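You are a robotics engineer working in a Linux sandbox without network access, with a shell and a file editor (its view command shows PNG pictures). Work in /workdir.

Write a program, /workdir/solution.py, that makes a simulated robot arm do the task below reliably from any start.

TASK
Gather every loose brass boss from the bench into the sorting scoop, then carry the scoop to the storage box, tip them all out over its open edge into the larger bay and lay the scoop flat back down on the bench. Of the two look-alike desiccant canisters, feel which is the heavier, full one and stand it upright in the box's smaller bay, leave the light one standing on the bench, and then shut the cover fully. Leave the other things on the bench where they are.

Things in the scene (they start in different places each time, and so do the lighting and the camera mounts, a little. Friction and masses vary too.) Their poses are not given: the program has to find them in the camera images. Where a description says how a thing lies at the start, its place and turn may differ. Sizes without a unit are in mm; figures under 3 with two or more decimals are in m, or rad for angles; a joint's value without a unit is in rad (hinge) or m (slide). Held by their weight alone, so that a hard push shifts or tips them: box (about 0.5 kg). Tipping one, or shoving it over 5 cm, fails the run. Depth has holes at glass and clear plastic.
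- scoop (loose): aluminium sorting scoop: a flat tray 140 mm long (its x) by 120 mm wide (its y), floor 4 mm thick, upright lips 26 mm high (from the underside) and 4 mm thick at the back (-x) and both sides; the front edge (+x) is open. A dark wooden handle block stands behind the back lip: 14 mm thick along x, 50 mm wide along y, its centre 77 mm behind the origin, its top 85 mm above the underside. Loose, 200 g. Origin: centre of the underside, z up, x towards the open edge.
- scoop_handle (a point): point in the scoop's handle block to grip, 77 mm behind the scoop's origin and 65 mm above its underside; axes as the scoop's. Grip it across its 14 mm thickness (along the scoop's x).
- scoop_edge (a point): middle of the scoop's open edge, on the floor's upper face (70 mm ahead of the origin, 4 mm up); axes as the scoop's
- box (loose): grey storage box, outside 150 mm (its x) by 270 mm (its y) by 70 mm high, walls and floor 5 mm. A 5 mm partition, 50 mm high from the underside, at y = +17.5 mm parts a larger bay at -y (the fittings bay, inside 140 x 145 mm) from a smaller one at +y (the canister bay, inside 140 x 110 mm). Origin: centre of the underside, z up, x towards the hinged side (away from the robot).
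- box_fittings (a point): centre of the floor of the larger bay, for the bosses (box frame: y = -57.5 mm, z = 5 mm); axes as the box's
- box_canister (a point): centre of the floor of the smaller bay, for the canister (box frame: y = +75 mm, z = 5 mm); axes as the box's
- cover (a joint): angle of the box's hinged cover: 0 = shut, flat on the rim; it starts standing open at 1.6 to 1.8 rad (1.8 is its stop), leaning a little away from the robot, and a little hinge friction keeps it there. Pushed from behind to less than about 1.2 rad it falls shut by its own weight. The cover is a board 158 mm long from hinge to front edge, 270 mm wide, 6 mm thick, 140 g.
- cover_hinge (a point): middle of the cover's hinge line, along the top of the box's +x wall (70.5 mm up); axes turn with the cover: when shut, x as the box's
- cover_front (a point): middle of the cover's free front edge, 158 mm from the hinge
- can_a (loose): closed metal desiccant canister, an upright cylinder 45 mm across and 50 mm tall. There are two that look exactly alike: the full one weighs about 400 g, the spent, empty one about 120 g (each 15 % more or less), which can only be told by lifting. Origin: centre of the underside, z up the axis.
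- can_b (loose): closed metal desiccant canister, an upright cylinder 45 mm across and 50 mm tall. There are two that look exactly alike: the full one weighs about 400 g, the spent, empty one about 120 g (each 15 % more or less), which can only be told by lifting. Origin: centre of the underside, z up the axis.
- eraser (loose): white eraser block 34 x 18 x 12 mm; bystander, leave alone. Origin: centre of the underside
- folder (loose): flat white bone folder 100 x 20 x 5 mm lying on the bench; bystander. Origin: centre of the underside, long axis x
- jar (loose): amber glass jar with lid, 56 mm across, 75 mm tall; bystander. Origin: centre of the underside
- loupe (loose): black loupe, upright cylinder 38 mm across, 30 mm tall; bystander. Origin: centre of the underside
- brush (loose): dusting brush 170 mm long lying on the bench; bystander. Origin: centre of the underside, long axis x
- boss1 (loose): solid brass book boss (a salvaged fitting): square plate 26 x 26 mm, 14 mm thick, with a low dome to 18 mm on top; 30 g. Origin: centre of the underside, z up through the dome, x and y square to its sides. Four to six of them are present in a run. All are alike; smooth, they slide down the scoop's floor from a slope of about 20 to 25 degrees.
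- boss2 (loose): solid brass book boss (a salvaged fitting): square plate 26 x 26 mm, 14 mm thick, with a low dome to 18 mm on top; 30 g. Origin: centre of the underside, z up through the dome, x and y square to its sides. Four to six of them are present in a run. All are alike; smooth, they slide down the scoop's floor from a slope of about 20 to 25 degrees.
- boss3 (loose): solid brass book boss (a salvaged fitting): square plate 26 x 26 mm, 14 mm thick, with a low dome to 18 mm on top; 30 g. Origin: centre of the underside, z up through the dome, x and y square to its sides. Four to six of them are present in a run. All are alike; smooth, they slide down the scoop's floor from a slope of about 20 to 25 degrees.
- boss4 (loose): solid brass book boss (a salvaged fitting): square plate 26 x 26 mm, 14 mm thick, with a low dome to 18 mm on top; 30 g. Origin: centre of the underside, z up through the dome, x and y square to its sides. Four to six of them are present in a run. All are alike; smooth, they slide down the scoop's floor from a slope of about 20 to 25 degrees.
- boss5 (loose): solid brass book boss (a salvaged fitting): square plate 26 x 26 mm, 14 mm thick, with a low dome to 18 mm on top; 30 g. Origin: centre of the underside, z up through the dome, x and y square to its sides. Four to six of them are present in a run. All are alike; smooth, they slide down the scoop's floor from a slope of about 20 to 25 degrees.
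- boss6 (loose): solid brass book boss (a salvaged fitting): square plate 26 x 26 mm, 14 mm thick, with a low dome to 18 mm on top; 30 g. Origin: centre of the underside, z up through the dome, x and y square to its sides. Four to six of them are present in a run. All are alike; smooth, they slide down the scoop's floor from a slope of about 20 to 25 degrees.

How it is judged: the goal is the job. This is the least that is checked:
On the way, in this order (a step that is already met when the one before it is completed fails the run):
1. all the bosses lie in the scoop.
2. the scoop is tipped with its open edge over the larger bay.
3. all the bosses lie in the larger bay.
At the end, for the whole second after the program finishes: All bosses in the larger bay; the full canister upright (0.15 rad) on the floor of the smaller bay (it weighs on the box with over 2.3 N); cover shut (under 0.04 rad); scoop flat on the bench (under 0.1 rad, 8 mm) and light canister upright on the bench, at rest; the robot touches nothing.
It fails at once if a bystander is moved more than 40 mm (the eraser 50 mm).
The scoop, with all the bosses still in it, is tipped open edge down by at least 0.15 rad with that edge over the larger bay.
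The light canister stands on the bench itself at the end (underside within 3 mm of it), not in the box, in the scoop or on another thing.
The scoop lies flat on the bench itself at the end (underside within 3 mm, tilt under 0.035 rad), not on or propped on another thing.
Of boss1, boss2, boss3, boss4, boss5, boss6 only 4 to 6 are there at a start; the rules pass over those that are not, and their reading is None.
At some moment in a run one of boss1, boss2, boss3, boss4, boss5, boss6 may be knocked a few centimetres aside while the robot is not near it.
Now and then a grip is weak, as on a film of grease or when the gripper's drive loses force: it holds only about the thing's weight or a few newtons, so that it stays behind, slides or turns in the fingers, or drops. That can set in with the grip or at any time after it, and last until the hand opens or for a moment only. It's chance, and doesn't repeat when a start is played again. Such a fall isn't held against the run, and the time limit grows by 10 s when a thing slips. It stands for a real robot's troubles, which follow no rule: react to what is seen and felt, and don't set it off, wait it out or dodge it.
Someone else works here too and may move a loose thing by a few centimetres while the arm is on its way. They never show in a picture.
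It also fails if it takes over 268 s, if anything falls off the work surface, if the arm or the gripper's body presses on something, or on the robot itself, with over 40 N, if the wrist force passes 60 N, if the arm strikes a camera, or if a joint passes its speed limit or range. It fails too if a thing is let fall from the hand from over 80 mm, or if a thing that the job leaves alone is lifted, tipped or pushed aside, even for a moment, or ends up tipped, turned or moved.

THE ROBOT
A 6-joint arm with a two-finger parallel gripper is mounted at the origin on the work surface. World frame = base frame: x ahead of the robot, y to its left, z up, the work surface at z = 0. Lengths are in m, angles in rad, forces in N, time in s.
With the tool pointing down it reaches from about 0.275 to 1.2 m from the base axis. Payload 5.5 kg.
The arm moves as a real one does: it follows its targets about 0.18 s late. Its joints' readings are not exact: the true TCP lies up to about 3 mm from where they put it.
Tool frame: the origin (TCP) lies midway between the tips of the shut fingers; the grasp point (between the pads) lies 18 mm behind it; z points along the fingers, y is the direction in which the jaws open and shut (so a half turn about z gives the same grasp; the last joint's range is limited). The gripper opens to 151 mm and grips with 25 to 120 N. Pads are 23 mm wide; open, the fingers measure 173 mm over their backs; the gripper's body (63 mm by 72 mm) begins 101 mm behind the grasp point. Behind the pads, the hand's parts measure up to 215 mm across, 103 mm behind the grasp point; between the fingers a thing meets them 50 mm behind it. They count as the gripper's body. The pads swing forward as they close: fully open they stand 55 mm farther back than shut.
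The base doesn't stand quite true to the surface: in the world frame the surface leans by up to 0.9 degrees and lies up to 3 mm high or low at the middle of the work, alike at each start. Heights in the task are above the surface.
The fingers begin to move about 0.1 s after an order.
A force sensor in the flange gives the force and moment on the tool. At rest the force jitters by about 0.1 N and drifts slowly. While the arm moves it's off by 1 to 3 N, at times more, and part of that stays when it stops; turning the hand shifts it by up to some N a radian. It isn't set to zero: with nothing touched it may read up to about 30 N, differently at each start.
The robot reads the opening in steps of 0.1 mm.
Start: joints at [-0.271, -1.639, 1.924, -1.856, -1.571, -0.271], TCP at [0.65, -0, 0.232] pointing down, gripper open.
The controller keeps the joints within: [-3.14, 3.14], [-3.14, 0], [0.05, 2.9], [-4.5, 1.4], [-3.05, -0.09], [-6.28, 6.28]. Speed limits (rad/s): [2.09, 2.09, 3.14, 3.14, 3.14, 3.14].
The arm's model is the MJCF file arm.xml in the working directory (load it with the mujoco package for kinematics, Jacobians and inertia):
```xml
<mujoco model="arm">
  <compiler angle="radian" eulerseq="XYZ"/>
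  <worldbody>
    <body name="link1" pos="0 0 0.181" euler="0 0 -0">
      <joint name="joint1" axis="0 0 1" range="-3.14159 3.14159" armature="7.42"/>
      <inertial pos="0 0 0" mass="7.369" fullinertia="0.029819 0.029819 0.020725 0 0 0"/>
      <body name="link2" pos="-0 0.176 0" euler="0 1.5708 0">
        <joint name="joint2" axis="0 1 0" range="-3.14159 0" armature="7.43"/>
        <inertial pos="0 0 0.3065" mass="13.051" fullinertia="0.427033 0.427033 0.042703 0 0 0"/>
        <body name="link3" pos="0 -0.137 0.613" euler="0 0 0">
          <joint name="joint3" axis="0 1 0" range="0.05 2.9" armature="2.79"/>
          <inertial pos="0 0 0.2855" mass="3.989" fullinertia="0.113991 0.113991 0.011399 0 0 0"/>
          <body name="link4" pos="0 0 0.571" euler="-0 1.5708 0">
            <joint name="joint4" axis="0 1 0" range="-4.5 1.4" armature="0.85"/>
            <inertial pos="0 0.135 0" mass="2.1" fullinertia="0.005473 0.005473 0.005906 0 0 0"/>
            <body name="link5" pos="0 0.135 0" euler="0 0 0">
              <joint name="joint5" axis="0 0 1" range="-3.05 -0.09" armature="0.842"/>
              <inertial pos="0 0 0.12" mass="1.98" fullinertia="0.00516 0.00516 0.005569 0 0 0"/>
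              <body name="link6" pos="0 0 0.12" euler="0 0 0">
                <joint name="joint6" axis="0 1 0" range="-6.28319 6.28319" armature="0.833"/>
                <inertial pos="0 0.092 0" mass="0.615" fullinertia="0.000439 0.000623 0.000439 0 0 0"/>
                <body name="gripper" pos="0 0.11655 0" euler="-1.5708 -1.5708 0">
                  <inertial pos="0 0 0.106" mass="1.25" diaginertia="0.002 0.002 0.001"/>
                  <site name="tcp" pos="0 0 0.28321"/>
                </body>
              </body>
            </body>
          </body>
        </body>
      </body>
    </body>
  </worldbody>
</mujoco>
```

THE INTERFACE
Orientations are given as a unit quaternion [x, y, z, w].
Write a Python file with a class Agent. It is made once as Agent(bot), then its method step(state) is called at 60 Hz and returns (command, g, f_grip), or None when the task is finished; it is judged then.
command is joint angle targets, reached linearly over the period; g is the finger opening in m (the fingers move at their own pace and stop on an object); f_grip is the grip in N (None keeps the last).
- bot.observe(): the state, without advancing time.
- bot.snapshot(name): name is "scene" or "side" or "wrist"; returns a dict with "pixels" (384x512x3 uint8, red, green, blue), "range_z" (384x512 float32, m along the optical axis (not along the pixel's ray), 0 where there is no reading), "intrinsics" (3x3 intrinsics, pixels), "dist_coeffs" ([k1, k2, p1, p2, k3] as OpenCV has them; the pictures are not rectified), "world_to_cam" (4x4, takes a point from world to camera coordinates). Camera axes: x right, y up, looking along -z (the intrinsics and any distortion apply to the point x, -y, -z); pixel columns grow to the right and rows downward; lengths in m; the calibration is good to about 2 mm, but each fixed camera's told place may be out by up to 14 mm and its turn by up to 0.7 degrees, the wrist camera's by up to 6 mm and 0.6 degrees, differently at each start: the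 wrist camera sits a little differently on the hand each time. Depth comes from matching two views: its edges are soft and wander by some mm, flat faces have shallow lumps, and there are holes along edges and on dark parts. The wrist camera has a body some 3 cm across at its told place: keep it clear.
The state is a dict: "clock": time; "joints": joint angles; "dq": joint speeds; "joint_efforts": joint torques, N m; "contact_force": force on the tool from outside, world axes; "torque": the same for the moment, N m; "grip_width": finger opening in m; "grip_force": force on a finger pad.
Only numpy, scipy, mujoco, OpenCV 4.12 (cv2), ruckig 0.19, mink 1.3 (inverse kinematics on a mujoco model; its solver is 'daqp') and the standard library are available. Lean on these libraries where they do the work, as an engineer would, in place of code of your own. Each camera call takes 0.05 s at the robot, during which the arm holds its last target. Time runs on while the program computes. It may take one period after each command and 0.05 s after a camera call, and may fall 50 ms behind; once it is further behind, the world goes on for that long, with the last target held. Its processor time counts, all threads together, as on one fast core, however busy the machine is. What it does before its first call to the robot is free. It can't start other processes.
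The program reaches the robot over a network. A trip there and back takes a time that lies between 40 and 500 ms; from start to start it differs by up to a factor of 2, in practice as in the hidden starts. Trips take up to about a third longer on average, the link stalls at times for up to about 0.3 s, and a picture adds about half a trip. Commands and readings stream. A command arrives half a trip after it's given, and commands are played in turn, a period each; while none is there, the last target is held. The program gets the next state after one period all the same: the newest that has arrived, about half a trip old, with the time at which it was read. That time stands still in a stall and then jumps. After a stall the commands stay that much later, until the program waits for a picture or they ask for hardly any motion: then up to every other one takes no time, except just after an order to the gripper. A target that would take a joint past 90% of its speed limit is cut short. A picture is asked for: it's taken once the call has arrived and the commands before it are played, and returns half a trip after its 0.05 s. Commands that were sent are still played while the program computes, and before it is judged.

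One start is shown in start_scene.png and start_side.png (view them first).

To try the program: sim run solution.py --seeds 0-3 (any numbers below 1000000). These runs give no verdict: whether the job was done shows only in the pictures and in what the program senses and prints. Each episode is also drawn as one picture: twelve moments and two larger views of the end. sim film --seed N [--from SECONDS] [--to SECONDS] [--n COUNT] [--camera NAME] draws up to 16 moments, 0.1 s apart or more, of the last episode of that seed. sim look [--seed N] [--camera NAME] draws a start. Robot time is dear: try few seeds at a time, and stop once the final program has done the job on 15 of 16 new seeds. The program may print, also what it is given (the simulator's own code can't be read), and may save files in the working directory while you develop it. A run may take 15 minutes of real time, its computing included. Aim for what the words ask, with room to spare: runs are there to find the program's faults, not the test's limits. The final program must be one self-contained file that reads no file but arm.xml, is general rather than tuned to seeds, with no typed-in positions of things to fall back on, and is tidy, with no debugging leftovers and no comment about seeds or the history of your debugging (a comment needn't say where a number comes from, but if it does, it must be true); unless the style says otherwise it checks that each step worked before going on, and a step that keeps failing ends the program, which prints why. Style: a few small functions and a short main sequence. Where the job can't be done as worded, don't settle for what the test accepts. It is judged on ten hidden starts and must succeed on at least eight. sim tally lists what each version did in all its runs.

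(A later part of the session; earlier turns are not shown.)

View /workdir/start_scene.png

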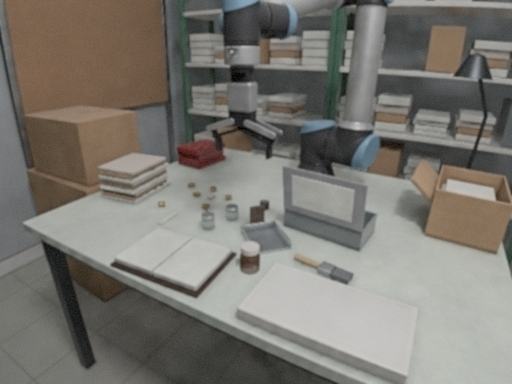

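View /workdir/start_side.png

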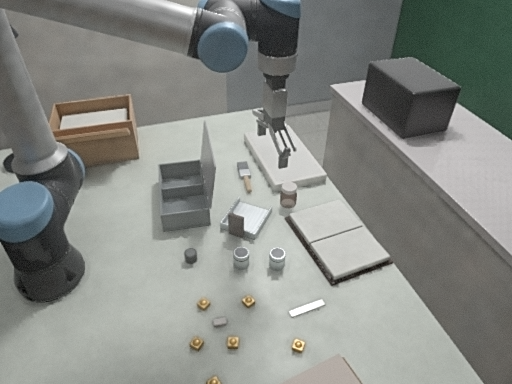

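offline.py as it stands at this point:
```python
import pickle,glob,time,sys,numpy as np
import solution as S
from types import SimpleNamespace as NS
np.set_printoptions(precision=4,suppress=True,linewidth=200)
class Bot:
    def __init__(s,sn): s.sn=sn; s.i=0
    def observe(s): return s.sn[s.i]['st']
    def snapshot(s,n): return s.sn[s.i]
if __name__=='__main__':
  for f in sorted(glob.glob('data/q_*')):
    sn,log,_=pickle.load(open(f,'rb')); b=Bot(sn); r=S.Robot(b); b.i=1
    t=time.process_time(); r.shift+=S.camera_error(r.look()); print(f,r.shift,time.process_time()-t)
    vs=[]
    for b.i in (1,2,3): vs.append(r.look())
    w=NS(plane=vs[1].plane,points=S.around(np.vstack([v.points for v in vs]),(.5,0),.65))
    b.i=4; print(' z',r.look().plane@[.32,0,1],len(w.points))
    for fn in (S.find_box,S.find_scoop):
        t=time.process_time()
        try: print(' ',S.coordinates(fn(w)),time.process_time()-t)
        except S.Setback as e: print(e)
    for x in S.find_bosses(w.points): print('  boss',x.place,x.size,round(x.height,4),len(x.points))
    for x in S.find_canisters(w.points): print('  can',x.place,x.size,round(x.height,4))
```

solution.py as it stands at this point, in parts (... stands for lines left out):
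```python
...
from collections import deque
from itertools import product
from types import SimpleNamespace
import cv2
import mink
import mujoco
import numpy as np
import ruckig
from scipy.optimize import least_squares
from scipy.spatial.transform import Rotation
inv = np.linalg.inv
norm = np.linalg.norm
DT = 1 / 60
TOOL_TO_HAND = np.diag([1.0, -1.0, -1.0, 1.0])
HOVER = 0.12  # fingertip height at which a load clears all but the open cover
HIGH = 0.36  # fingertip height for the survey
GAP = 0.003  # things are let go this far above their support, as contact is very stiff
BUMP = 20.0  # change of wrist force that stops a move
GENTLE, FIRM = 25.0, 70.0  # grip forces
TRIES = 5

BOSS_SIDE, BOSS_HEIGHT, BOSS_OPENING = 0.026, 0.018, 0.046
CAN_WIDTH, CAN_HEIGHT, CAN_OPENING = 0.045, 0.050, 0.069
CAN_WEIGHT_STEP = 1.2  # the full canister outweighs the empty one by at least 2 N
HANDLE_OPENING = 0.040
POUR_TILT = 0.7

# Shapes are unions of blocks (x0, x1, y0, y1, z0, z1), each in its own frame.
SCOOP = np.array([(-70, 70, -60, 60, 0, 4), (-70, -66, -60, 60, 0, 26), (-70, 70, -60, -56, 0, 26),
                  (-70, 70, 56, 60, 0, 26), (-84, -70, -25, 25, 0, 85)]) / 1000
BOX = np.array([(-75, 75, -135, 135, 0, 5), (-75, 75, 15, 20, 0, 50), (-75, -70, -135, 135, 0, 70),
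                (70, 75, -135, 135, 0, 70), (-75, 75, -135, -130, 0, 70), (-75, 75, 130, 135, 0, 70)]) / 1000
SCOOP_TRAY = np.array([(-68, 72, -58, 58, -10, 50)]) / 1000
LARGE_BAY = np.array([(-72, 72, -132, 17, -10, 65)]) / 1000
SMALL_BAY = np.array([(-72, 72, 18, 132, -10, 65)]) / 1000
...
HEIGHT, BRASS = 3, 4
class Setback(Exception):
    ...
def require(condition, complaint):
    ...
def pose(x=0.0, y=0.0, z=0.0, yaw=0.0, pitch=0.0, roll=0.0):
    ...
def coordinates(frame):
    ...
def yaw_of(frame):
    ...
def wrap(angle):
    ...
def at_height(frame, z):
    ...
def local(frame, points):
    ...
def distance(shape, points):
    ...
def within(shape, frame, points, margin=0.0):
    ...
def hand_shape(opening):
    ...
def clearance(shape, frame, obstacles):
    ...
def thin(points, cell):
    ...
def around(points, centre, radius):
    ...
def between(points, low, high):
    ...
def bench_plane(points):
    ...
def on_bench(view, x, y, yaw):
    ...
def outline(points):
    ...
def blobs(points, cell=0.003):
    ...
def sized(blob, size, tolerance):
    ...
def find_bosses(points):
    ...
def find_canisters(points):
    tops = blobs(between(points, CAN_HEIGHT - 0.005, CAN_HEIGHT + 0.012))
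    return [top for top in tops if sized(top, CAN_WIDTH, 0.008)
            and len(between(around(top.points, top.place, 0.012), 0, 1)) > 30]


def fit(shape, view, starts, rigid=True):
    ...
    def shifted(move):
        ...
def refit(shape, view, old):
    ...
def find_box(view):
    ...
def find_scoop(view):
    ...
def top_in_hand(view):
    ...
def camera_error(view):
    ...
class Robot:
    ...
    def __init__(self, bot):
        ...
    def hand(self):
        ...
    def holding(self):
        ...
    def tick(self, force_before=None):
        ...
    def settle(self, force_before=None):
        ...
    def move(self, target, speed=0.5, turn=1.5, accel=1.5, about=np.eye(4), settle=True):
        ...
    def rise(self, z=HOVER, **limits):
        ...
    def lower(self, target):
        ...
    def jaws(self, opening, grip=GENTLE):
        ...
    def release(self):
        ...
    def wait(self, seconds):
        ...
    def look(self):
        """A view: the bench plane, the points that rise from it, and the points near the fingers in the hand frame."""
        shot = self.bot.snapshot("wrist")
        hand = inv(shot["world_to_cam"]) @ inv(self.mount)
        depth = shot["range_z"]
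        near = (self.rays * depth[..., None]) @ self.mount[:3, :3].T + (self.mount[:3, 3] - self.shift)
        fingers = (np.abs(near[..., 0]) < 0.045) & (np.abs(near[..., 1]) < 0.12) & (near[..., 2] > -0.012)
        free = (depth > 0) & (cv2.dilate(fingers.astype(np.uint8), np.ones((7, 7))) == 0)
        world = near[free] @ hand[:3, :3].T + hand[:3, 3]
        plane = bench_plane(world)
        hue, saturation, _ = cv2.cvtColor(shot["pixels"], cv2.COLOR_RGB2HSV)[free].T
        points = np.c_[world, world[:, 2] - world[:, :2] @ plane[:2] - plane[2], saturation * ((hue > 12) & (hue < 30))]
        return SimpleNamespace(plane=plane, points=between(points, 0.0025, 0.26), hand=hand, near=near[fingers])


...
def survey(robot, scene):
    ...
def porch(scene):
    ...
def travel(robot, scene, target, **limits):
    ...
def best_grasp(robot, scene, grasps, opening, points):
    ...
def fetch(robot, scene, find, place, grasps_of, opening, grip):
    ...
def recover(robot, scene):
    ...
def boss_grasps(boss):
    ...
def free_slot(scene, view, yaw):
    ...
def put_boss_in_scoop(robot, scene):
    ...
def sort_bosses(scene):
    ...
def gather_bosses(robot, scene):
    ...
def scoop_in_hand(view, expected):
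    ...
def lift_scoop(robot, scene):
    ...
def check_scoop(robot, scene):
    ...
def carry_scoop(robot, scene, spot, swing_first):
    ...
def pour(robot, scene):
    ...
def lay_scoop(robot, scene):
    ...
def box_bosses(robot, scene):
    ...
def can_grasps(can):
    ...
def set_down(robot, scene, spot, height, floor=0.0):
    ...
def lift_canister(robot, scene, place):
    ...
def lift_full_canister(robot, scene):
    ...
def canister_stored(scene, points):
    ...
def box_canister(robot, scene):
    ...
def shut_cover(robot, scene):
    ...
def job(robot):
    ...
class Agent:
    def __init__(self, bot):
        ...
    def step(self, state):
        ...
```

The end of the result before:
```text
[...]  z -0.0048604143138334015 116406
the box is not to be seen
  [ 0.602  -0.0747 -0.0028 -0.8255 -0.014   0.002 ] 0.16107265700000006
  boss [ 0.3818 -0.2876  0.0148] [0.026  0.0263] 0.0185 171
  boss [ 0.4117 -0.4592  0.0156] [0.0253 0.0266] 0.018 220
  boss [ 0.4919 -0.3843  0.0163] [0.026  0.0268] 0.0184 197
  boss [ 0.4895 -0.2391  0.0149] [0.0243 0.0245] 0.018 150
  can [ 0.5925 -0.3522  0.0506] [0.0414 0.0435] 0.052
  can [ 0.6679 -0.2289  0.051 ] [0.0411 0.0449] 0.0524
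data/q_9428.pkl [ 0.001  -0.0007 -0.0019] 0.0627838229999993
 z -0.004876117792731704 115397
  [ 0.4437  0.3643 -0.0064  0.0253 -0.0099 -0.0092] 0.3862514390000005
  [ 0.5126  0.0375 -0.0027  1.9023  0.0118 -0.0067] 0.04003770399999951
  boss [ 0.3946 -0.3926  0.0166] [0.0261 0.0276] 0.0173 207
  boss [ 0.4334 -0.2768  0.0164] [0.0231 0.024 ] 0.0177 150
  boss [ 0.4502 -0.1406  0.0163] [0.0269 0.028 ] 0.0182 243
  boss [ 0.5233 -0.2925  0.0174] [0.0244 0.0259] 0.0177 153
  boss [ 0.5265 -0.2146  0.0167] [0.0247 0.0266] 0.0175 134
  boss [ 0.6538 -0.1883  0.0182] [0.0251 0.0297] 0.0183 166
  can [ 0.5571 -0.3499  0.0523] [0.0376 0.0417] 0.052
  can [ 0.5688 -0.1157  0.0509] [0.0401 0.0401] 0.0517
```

```bash
cd /workdir; cat > v5.py <<'E'
from offline import *
import cv2
sn,log,_=pickle.load(open('data/q_3789.pkl','rb')); b=Bot(sn); r=S.Robot(b); b.i=1
r.shift+=S.camera_error(r.look()); vs=[]
for b.i in (1,2,3): vs.append(r.look())
P=np.vstack([v.points for v in vs])
for x in S.blobs(S.between(P,.04,.076),.005): print(x.place,x.size)
im=np.zeros((900,1400,3),np.uint8); P=P[np.argsort(P[:,3])]
u=np.clip(700-P[:,1]*1000,0,1399).astype(int); v=np.clip(1000-P[:,0]*1000,0,899).astype(int)
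im[v,u]=cv2.applyColorMap(np.clip(P[:,3]*2500,0,255).astype(np.uint8),cv2.COLORMAP_TURBO)[:,0]
cv2.imwrite('m.png',im)
E
python v5.py
```

View /workdir/m.png

```text
[-0.1344  0.6296  0.057 ] [0.0449 0.0649]
[ 0.022  -0.014   0.0659] [0.1347 0.1806]
[0.1914 0.5363 0.0618] [0.1641 0.3583]
[0.3609 0.28   0.0643] [0.1649 0.3009]
[ 0.5504 -0.0189  0.0716] [0.0208 0.053 ]
[ 0.5923 -0.3516  0.0505] [0.0448 0.0458]
[ 0.6127 -0.5146  0.0586] [0.0066 0.043 ]
[ 0.6691 -0.229   0.0509] [0.0423 0.0465]
[0.7023 0.0354 0.0731] [0.0533 0.0686]
```

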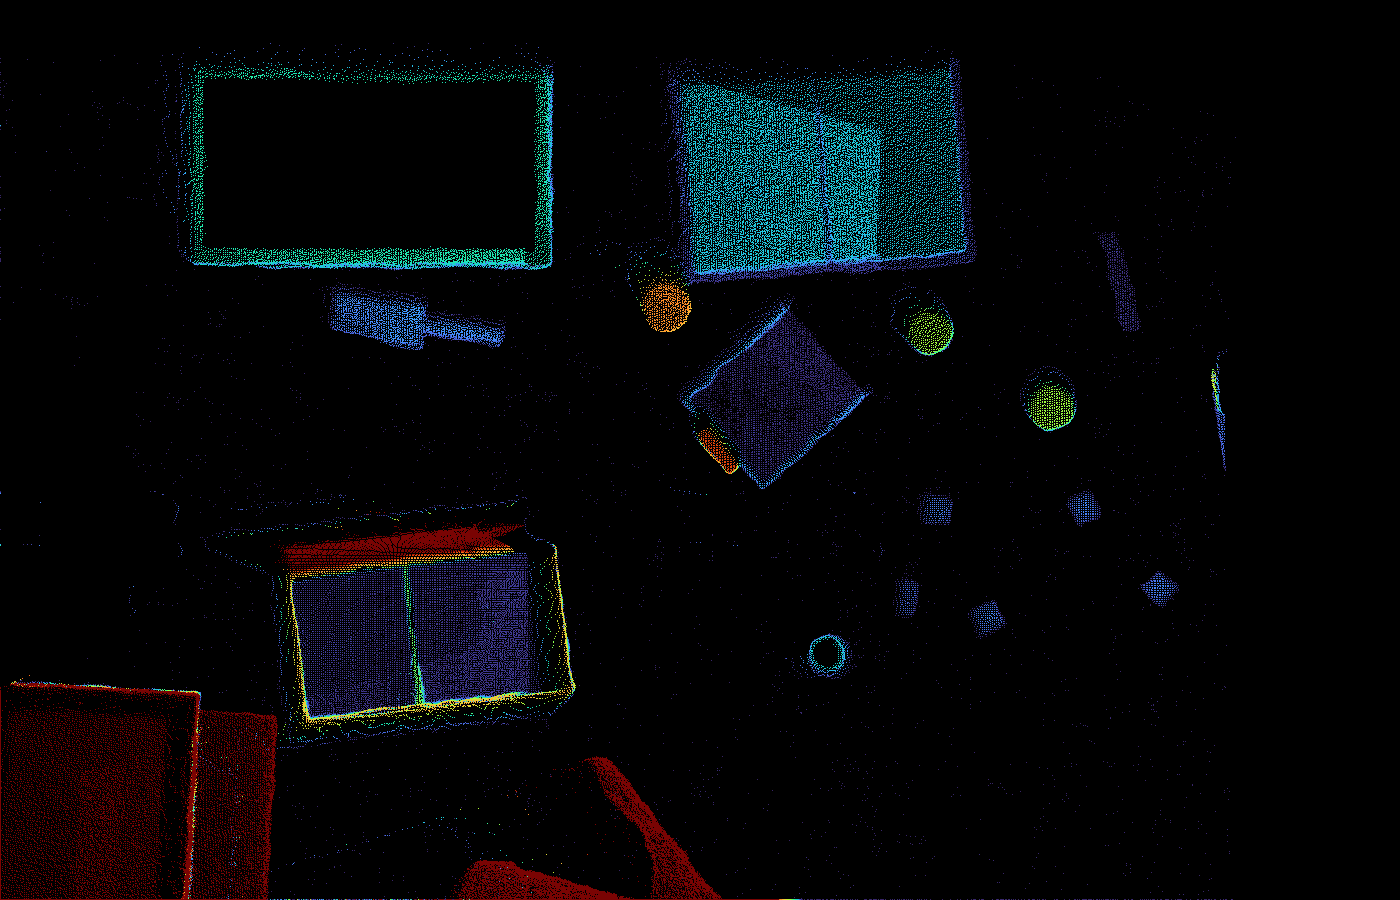

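```bash
cd /workdir; python - <<'E'
s=open('solution.py').read()
s=s.replace("""        free = (depth > 0) & (cv2""","""        smeared = np.hypot(*np.gradient(np.where(depth > 0, depth, np.nan))) > 0.016 * depth
        free = (depth > 0) & ~smeared & (cv2""")
s=s.replace("""    tops = blobs(between(points, CAN_HEIGHT - 0.005, CAN_HEIGHT + 0.012))
    return [top for top in tops if sized(top, CAN_WIDTH, 0.008)
            and len(between(around(top.points, top.place, 0.012), 0, 1)) > 30]""","""    tops = blobs(between(points, CAN_HEIGHT - 0.005, CAN_HEIGHT + 0.012))
    return [top for top in tops if sized(top, CAN_TOP, 0.008) and len(around(top.points, top.place, 0.012)) > 30]""")
s=s.replace("CAN_WIDTH, CAN_HEIGHT, CAN_OPENING = 0.045, 0.050, 0.069","CAN_TOP, CAN_HEIGHT, CAN_OPENING = 0.042, 0.051, 0.069")
open('solution.py','w').write(s)
E
python offline.py | grep -v boss; python v5.py
cat > mkdev.py <<'E'
src=open('solution.py').read()
src+='''

import pickle as _pk, time as _tm
_A=Agent; _LOG=[]; _SN=[]
class _Bot:
    def __init__(s,b): s.b=b
    def observe(s): return s.b.observe()
    def snapshot(s,n):
        x=s.b.snapshot(n); y=dict(x); y['st']=s.b.observe(); _SN.append(y); return x
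def _trace(name):
    f=globals()[name]
    def g(robot,*a,**k):
        _EV.append((robot.state['clock'],name,len(_SN)))
        return (yield from f(robot,*a,**k))
    g.__name__=name; globals()[name]=g
_EV=[]
for _n in ('survey','fetch','put_boss_in_scoop','lift_scoop','pour','lay_scoop','lift_canister','set_down','shut_cover','recover'):
    if _n in globals(): _trace(_n)
class Agent(_A):
    def __init__(s,bot): super().__init__(_Bot(bot)); s.n=0
    def dump(s):
        _pk.dump((_SN,_LOG,_EV,s.robot.shift),open('data/r_%d.pkl'%int(abs(_LOG[0][0]['contact_force'][0])*1000),'wb'))
    def step(s,st):
        if not _LOG: print('id',int(abs(st['contact_force'][0])*1000))
        try: c=super().step(st)
        except Exception:
            import traceback; print(traceback.format_exc()); c=None
        _LOG.append((st,c))
        if c is None: print(' '.join('%s@%.0f'%(e[1][:8],e[0]) for e in _EV)); s.dump()
        return c
'''
open('dev.py','w').write(src)
E
python mkdev.py; time sim run dev.py --seeds 0
```

```text
data/q_1556.pkl [ 0.004  -0.0021 -0.0024] 0.04966456000000008
 z -0.004009988193462783 107784
  [ 0.4228  0.351  -0.0076 -0.115  -0.0078 -0.0119] 0.3514795150000001
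  [ 0.5853 -0.0667 -0.0013  1.6576  0.0132 -0.0052] 0.06037267600000007
  can [ 0.5442 -0.2292  0.0507] [0.0397 0.0399] 0.0521
  can [ 0.6368 -0.2427  0.0518] [0.0391 0.0392] 0.0527
data/q_2186.pkl [-0.      0.001   0.0026] 0.04936643099999993
 z -0.004398953395318426 118792
  [ 0.561   0.1773 -0.004  -0.0575 -0.0065 -0.0057] 0.3877293319999997
  [ 0.4462 -0.0874 -0.0031 -1.956  -0.0033  0.008 ] 0.04450330299999994
  can [ 0.5052 -0.3448  0.0512] [0.0391 0.0396] 0.0521
  can [ 0.6367 -0.0892  0.0508] [0.0398 0.0414] 0.0526
data/q_317.pkl [-0.0045 -0.0013 -0.0004] 0.04923509100000034
 z -0.003813147890339499 111828
  [ 0.424   0.369  -0.0076  0.0197 -0.0022 -0.0124] 0.38192160100000017
  [ 0.5229 -0.0924 -0.0017  0.9354  0.0084 -0.0093] 0.046304063000000006
  can [ 0.5653 -0.3475  0.0521] [0.0387 0.0406] 0.0526
  can [ 0.5942 -0.1912  0.0503] [0.0359 0.0433] 0.0523
data/q_3689.pkl [ 0.0007 -0.0009  0.004 ] 0.040639204999999734
 z -0.004179493864371253 110350
  [ 0.3821  0.2867 -0.0063 -0.0988 -0.0131 -0.008 ] 0.3512276649999997
  [ 0.5103 -0.0085 -0.002  -1.4784 -0.0103  0.0113] 0.061135175999999625
  can [ 0.6244 -0.052   0.0518] [0.0391 0.0439] 0.052
  can [ 0.6764 -0.2065  0.0533] [0.0385 0.039 ] 0.0525
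data/q_3789.pkl [-0.0002 -0.0025  0.0043] 0.04776664099999994
 z -0.004859823682887643 108850
  [ 0.3669  0.2703 -0.0085  0.1192 -0.0099 -0.0102] 0.3664663799999994
  [ 0.6029 -0.0753 -0.0028 -0.8352 -0.014   0.0021] 0.04346520000000087
  can [ 0.5911 -0.3519  0.0506] [0.042  0.0423] 0.052
  can [ 0.6678 -0.23    0.051 ] [0.0404 0.042 ] 0.0525
data/q_9428.pkl [ 0.001  -0.0007 -0.0019] 0.043805434000000254
 z -0.004866742181977199 109339
  [ 0.4438  0.3641 -0.0064  0.0257 -0.0099 -0.0093] 0.3797927139999997
  [ 0.5124  0.0374 -0.0028  1.9054  0.0118 -0.0066] 0.03491372700000017
  can [ 0.5569 -0.3499  0.0523] [0.0374 0.0415] 0.052
  can [ 0.5689 -0.1155  0.0509] [0.0388 0.0402] 0.0518
[-0.1344  0.6296  0.0571] [0.0449 0.0649]
[ 0.0343 -0.0172  0.0659] [0.1086 0.1795]
[0.1914 0.5363 0.0618] [0.1641 0.3583]
[0.3629 0.2717 0.0645] [0.1625 0.284 ]
[ 0.5945 -0.3506  0.0505] [0.0427 0.0469]
[ 0.6127 -0.5146  0.0587] [0.0066 0.043 ]
[ 0.6689 -0.2294  0.0509] [0.0419 0.046 ]
[0.6967 0.0343 0.0731] [0.0477 0.0569]
seed 0: ran (117.01 s, 1.56 s of it while the program computed)
  peaks (forces smoothed over 0.04 s; joint_speed as a share of its limit): {'wrist_N': 13.86, 'joint_speed': 0.7}; upsets: ['boss3 knocked at 52.0 s']
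  printed:
    id 4055
    canister weighs 3.57 N
    canister weighs 1.25 N
    canister weighs 3.72 N
    job done
    survey@0 fetch@6 put_boss@11 fetch@15 put_boss@20 fetch@24 put_boss@30 fetch@35 put_boss@39 fetch@43 put_boss@47 survey@51 lift_sco@59 pour@65 lay_scoo@73 survey@76 lift_can@82 fetch@82 set_down@88 lift_can@90 fetch@90 set_down@95 lift_can@97 fetch@97 set_down@107 shut_cov@111
seed 0 drawn, picture: /workdir/pics/film_15_0.png
1 run

real	1m51.469s
user	0m0.023s
sys	0m0.008s
```

View /workdir/pics/film_15_0.png

```bash
cd /workdir; sim film --seed 0 --from 62 --to 77 --n 16 --camera side; cat > sheet.py <<'E'
import pickle,sys,cv2,numpy as np
sn,log,ev,sh=pickle.load(open(f'data/r_{sys.argv[1]}.pkl','rb'))
a,b=float(sys.argv[2]),float(sys.argv[3])
ims=[]
for i,s in enumerate(sn):
    if a<=s['st']['clock']<=b:
        im=s['pixels'][...,::-1].copy(); cv2.putText(im,f"{i} t={s['st']['clock']:.1f}",(5,20),0,.7,(0,255,255),2); ims.append(im)
while len(ims)%4: ims.append(ims[0]*0)
cv2.imwrite('m.png',np.vstack([np.hstack(ims[i:i+4]) for i in range(0,len(ims),4)]))
E
python sheet.py 4055 42 120
```

View /workdir/m.png

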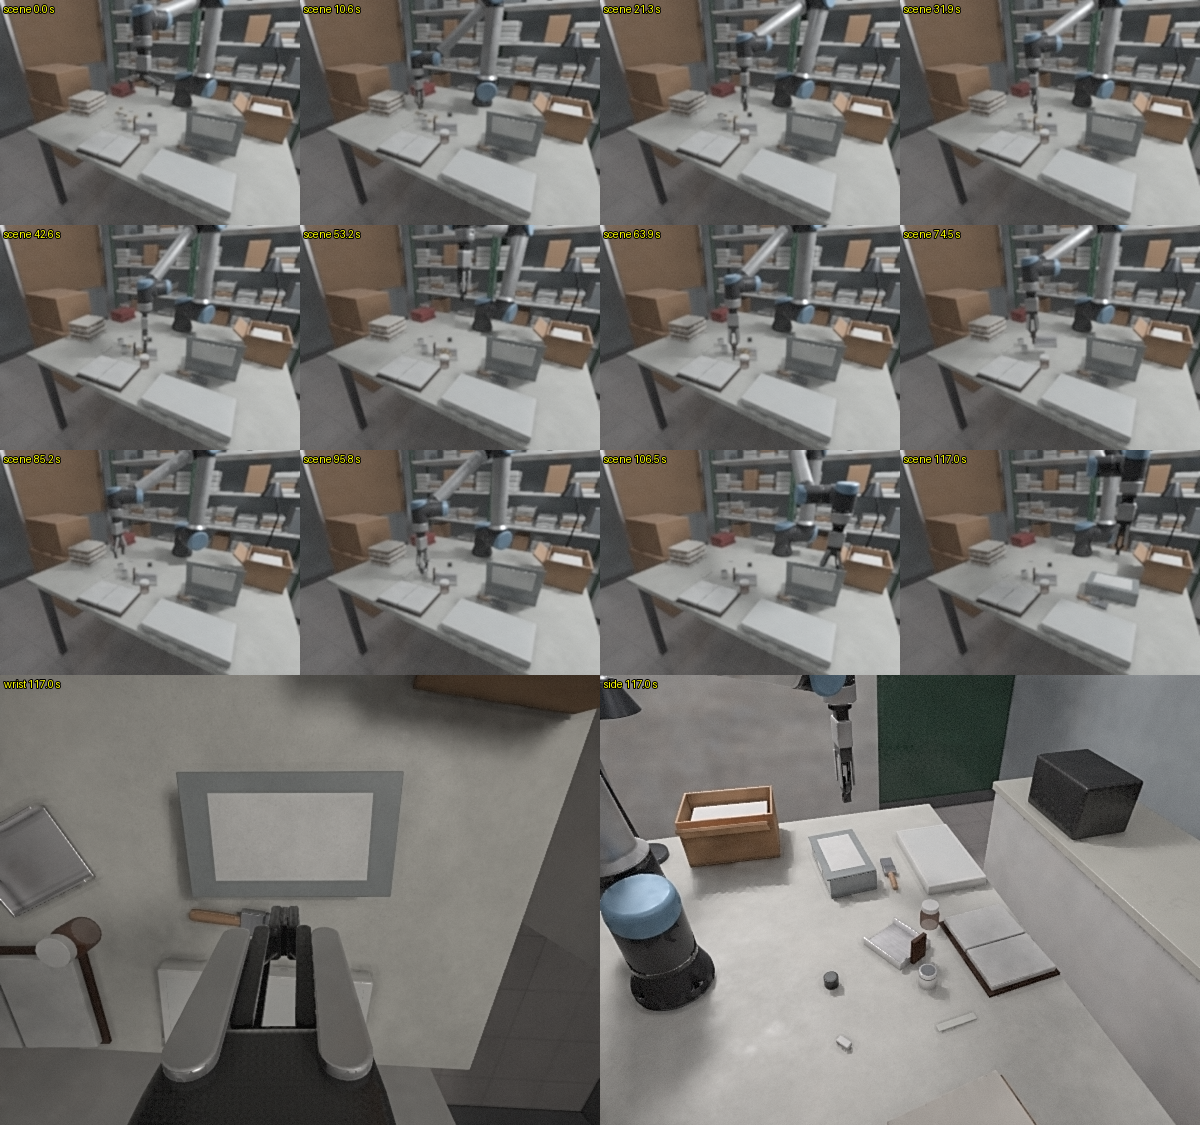

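```text
picture: /workdir/pics/part_0_0.png
```

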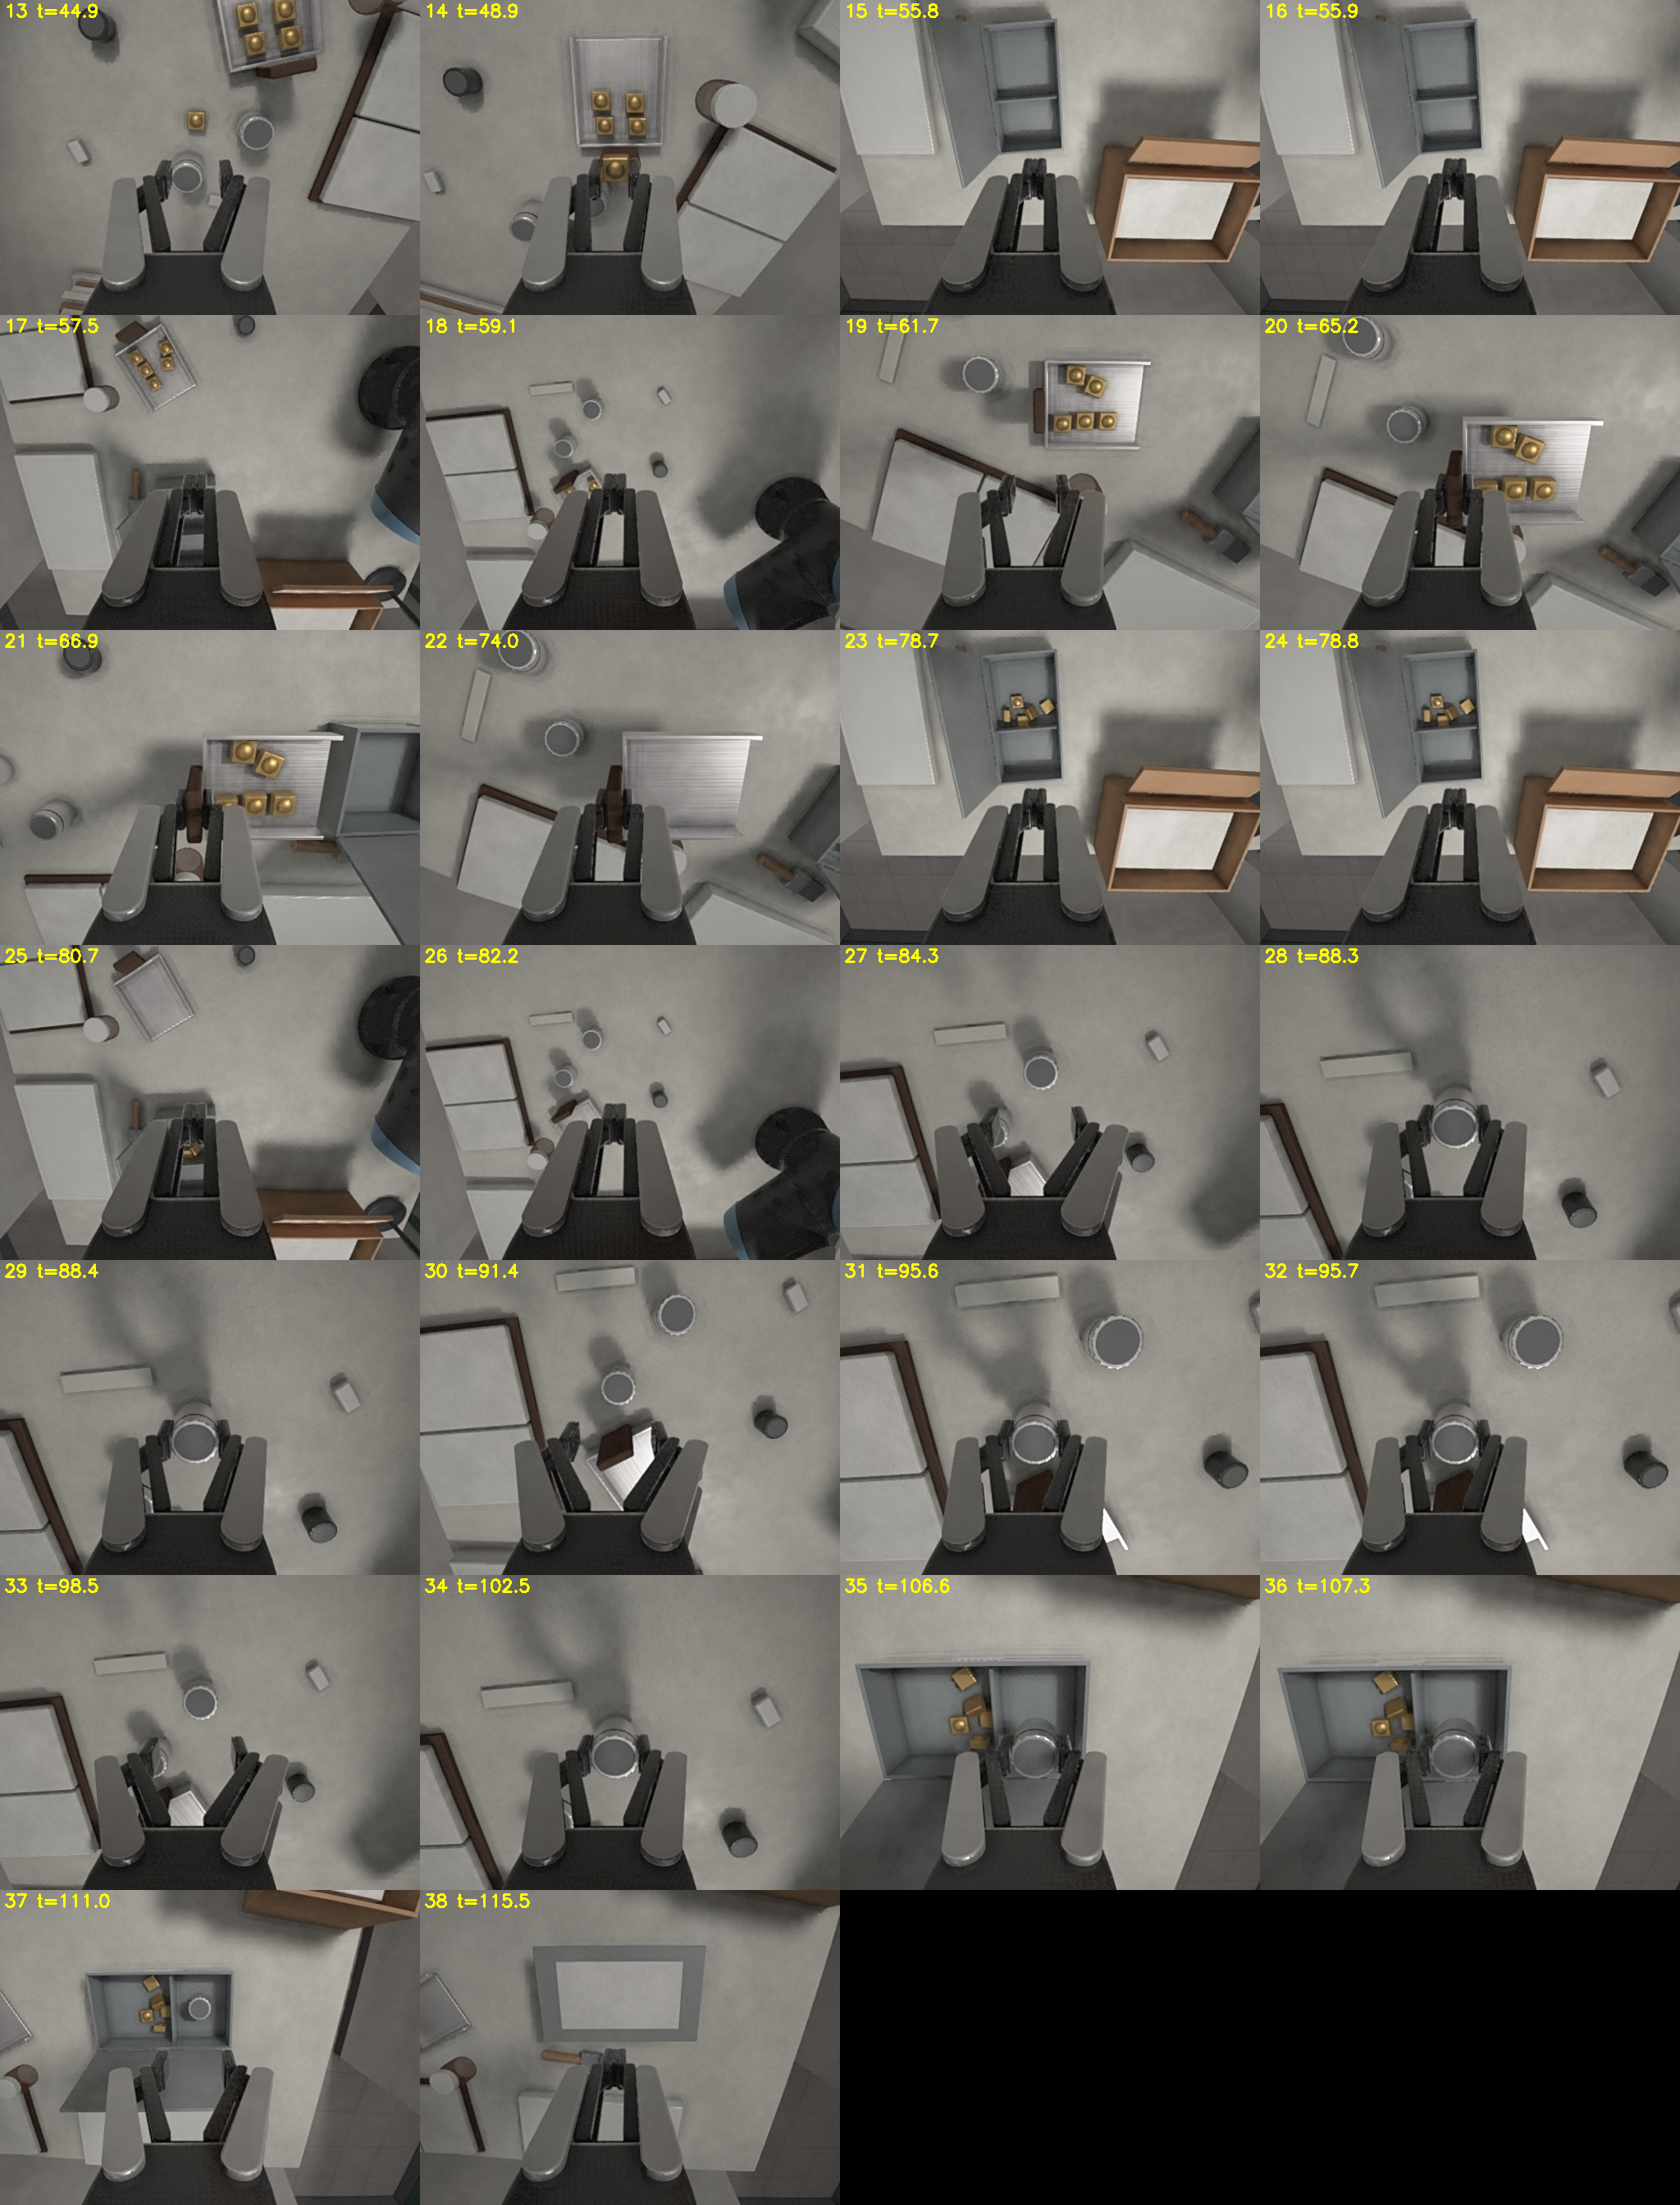

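View /workdir/pics/part_0_0.png

```bash
cd /workdir; time sim run dev.py --seeds 1-8 | grep -v picture
```

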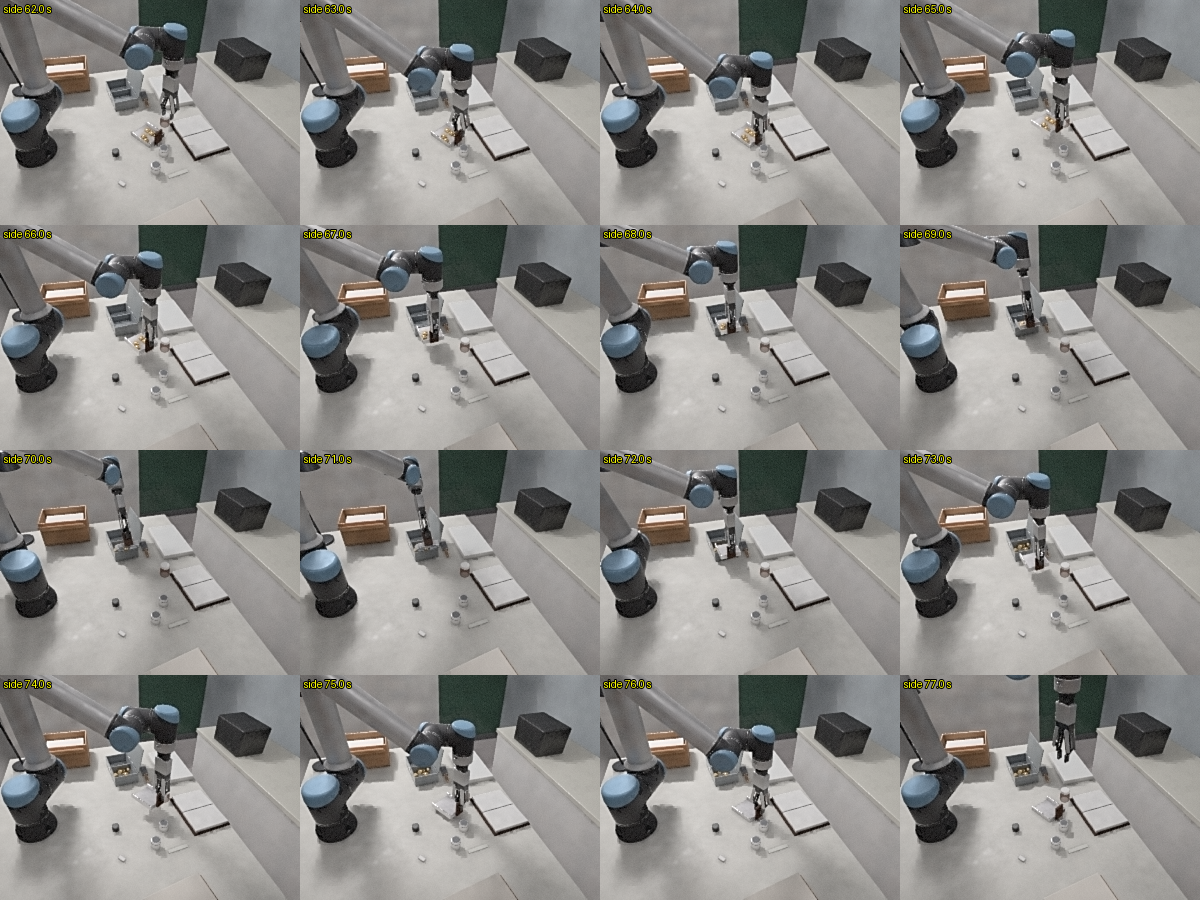

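```text
seed 1: ran (79.41 s, 1.23 s of it while the program computed)
  peaks (forces smoothed over 0.04 s; joint_speed as a share of its limit): {'wrist_N': 14.04, 'joint_speed': 0.7}; upsets: ['boss5 knocked at 35.9 s']
  printed:
    id 1252
    canister weighs 3.52 N
    canister weighs 1.05 N
    canister weighs 3.32 N
    job done
    survey@0 fetch@6 put_boss@11 survey@15 lift_sco@21 pour@28 lay_scoo@35 survey@38 lift_can@45 fetch@45 set_down@51 lift_can@52 fetch@52 set_down@58 lift_can@60 fetch@60 set_down@69 shut_cov@73
seed 2: ran (79.35 s, 1.25 s of it while the program computed)
  peaks (forces smoothed over 0.04 s; joint_speed as a share of its limit): {'wrist_N': 7.85, 'joint_speed': 0.81}; upsets: ['boss1 was moved 19 mm at 12.4 s', 'boss6 knocked at 47.8 s']
  printed:
    id 484
    32.5 s, box_bosses: a boss slipped from the fingers
    50.6 s, box_bosses: there is no room for the fingers
    59.5 s, box_bosses: there is no room for the fingers
    68.7 s, box_bosses: there is no room for the fingers
    77.7 s, box_bosses: there is no room for the fingers
    giving up: box_bosses failed 5 times
    survey@0 fetch@6 put_boss@11 fetch@16 put_boss@20 fetch@25 put_boss@30 recover@32 survey@32 fetch@39 put_boss@43 fetch@48 recover@51 survey@51 fetch@57 recover@59 survey@59 fetch@66 recover@69 survey@69 fetch@75 recover@78
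seed 3: ran (131.07 s, 1.7 s of it while the program computed)
  peaks (forces smoothed over 0.04 s; joint_speed as a share of its limit): {'wrist_N': 13.08, 'joint_speed': 0.71}; upsets: ['boss1 was moved 25 mm at 7.8 s', 'boss6 knocked at 29.9 s']
  printed:
    id 3827
    canister weighs 3.89 N
    canister weighs 1.86 N
    canister weighs 4.43 N
    job done
    survey@0 fetch@6 put_boss@11 fetch@15 put_boss@20 fetch@25 put_boss@29 fetch@34 put_boss@38 fetch@42 put_boss@47 fetch@51 put_boss@56 survey@61 lift_sco@67 pour@73 lay_scoo@84 survey@90 lift_can@97 fetch@97 set_down@103 lift_can@104 fetch@104 set_down@110 lift_can@111 fetch@111 set_down@121 shut_cov@125
seed 4: ran (125.55 s, 1.79 s of it while the program computed)
  peaks (forces smoothed over 0.04 s; joint_speed as a share of its limit): {'wrist_N': 13.64, 'joint_speed': 0.74}
  printed:
    id 9554
    canister weighs 4.28 N
    canister weighs 2.09 N
    canister weighs 4.67 N
    job done
    survey@0 fetch@6 put_boss@11 fetch@16 put_boss@20 fetch@25 put_boss@29 fetch@34 put_boss@39 fetch@43 put_boss@48 fetch@52 put_boss@56 survey@61 lift_sco@67 pour@73 lay_scoo@81 survey@84 lift_can@90 fetch@90 set_down@96 lift_can@97 fetch@97 set_down@104 lift_can@105 fetch@105 set_down@115 shut_cov@119
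seed 5: ran (122.01 s, 1.76 s of it while the program computed)
  peaks (forces smoothed over 0.04 s; joint_speed as a share of its limit): {'wrist_N': 14.46, 'joint_speed': 0.7}; upsets: ['boss6 knocked at 52.2 s']
  printed:
    id 1424
    57.8 s, box_bosses: a boss still lies loose
    canister weighs 4.58 N
    canister weighs 1.12 N
    canister weighs 5.37 N
    job done
    survey@0 fetch@6 put_boss@11 fetch@16 put_boss@20 fetch@25 put_boss@29 fetch@33 put_boss@38 fetch@42 put_boss@47 survey@51 recover@58 survey@58 lift_sco@63 pour@70 lay_scoo@77 survey@81 lift_can@87 fetch@87 set_down@94 lift_can@95 fetch@95 set_down@101 lift_can@102 fetch@102 set_down@112 shut_cov@116
seed 6: ran (106.17 s, 1.58 s of it while the program computed)
  peaks (forces smoothed over 0.04 s; joint_speed as a share of its limit): {'wrist_N': 12.04, 'joint_speed': 0.7}; upsets: ['boss1 knocked at 26.0 s']
  printed:
    id 3872
    canister weighs 1.62 N
    canister weighs 4.08 N
    job done
    survey@0 fetch@6 put_boss@11 fetch@16 put_boss@20 fetch@25 put_boss@29 fetch@33 put_boss@38 survey@42 lift_sco@48 pour@55 lay_scoo@66 survey@72 lift_can@79 fetch@79 set_down@85 lift_can@86 fetch@86 set_down@96 shut_cov@100
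seed 7: ran (115.12 s, 1.68 s of it while the program computed)
  peaks (forces smoothed over 0.04 s; joint_speed as a share of its limit): {'wrist_N': 16.53, 'joint_speed': 0.82}; upsets: ['boss3 knocked at 34.1 s']
  printed:
    id 2140
    78.1 s, box_bosses: the hand bumped into something
    canister weighs 0.96 N
    canister weighs 4.24 N
    job done
    survey@0 fetch@6 put_boss@11 fetch@15 put_boss@20 fetch@24 put_boss@28 fetch@33 put_boss@37 fetch@41 put_boss@45 survey@50 lift_sco@56 pour@62 lay_scoo@72 recover@78 lay_scoo@78 survey@81 lift_can@87 fetch@87 set_down@93 lift_can@94 fetch@94 set_down@105 shut_cov@109
seed 8: stopped at 132.10 s: the program stopped with an error, or used up its computing time (132.1 s, 1.66 s of it while the program computed)
  peaks (forces smoothed over 0.04 s; joint_speed as a share of its limit): {'wrist_N': 14.36, 'joint_speed': 0.7}; upsets: ['boss1 was moved 16 mm at 9.9 s', 'boss5 knocked at 14.0 s']
  printed:
    Traceback (most recent call last):
      File "/workdir/dev.py", line 724, in step
        if c is None: print(' '.join('%s@%.0f'%(e[1][:8],e[0]) for e in _EV)); s.dump()
                                                                               ~~~~~~^^
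      File "/workdir/dev.py", line 717, in dump
        _pk.dump((_SN,_LOG,_EV,s.robot.shift),open('data/r_%d.pkl'%int(abs(_LOG[0][0]['contact_force'][0])*1000),'wb'))
        ~~~~~~~~^^^^^^^^^^^^^^^^^^^^^^^^^^^^^^^^^^^^^^^^^^^^^^^^^^^^^^^^^^^^^^^^^^^^^^^^^^^^^^^^^^^^^^^^^^^^^^^^^^^^^^^
    OSError: [Errno 27] File too large
    id 36
    99.0 s, box_canister: the canister slid in the fingers
    putting back: the hand bumped into something
    canister weighs 1.58 N
    canister weighs 4.62 N
    job done
    survey@0 fetch@6 put_boss@11 fetch@16 put_boss@21 fetch@25 put_boss@31 fetch@36 put_boss@40 fetch@45 put_boss@50 fetch@55 put_boss@59 survey@64 lift_sco@70 pour@76 lay_scoo@83 survey@86 lift_can@93 fetch@93 recover@99 set_down@99 survey@100 lift_can@106 fetch@106 set_down@112 lift_can@114 fetch@114 set_down@123 shut_cov@127
8 run

real	3m38.644s
user	0m0.024s
sys	0m0.008s
```

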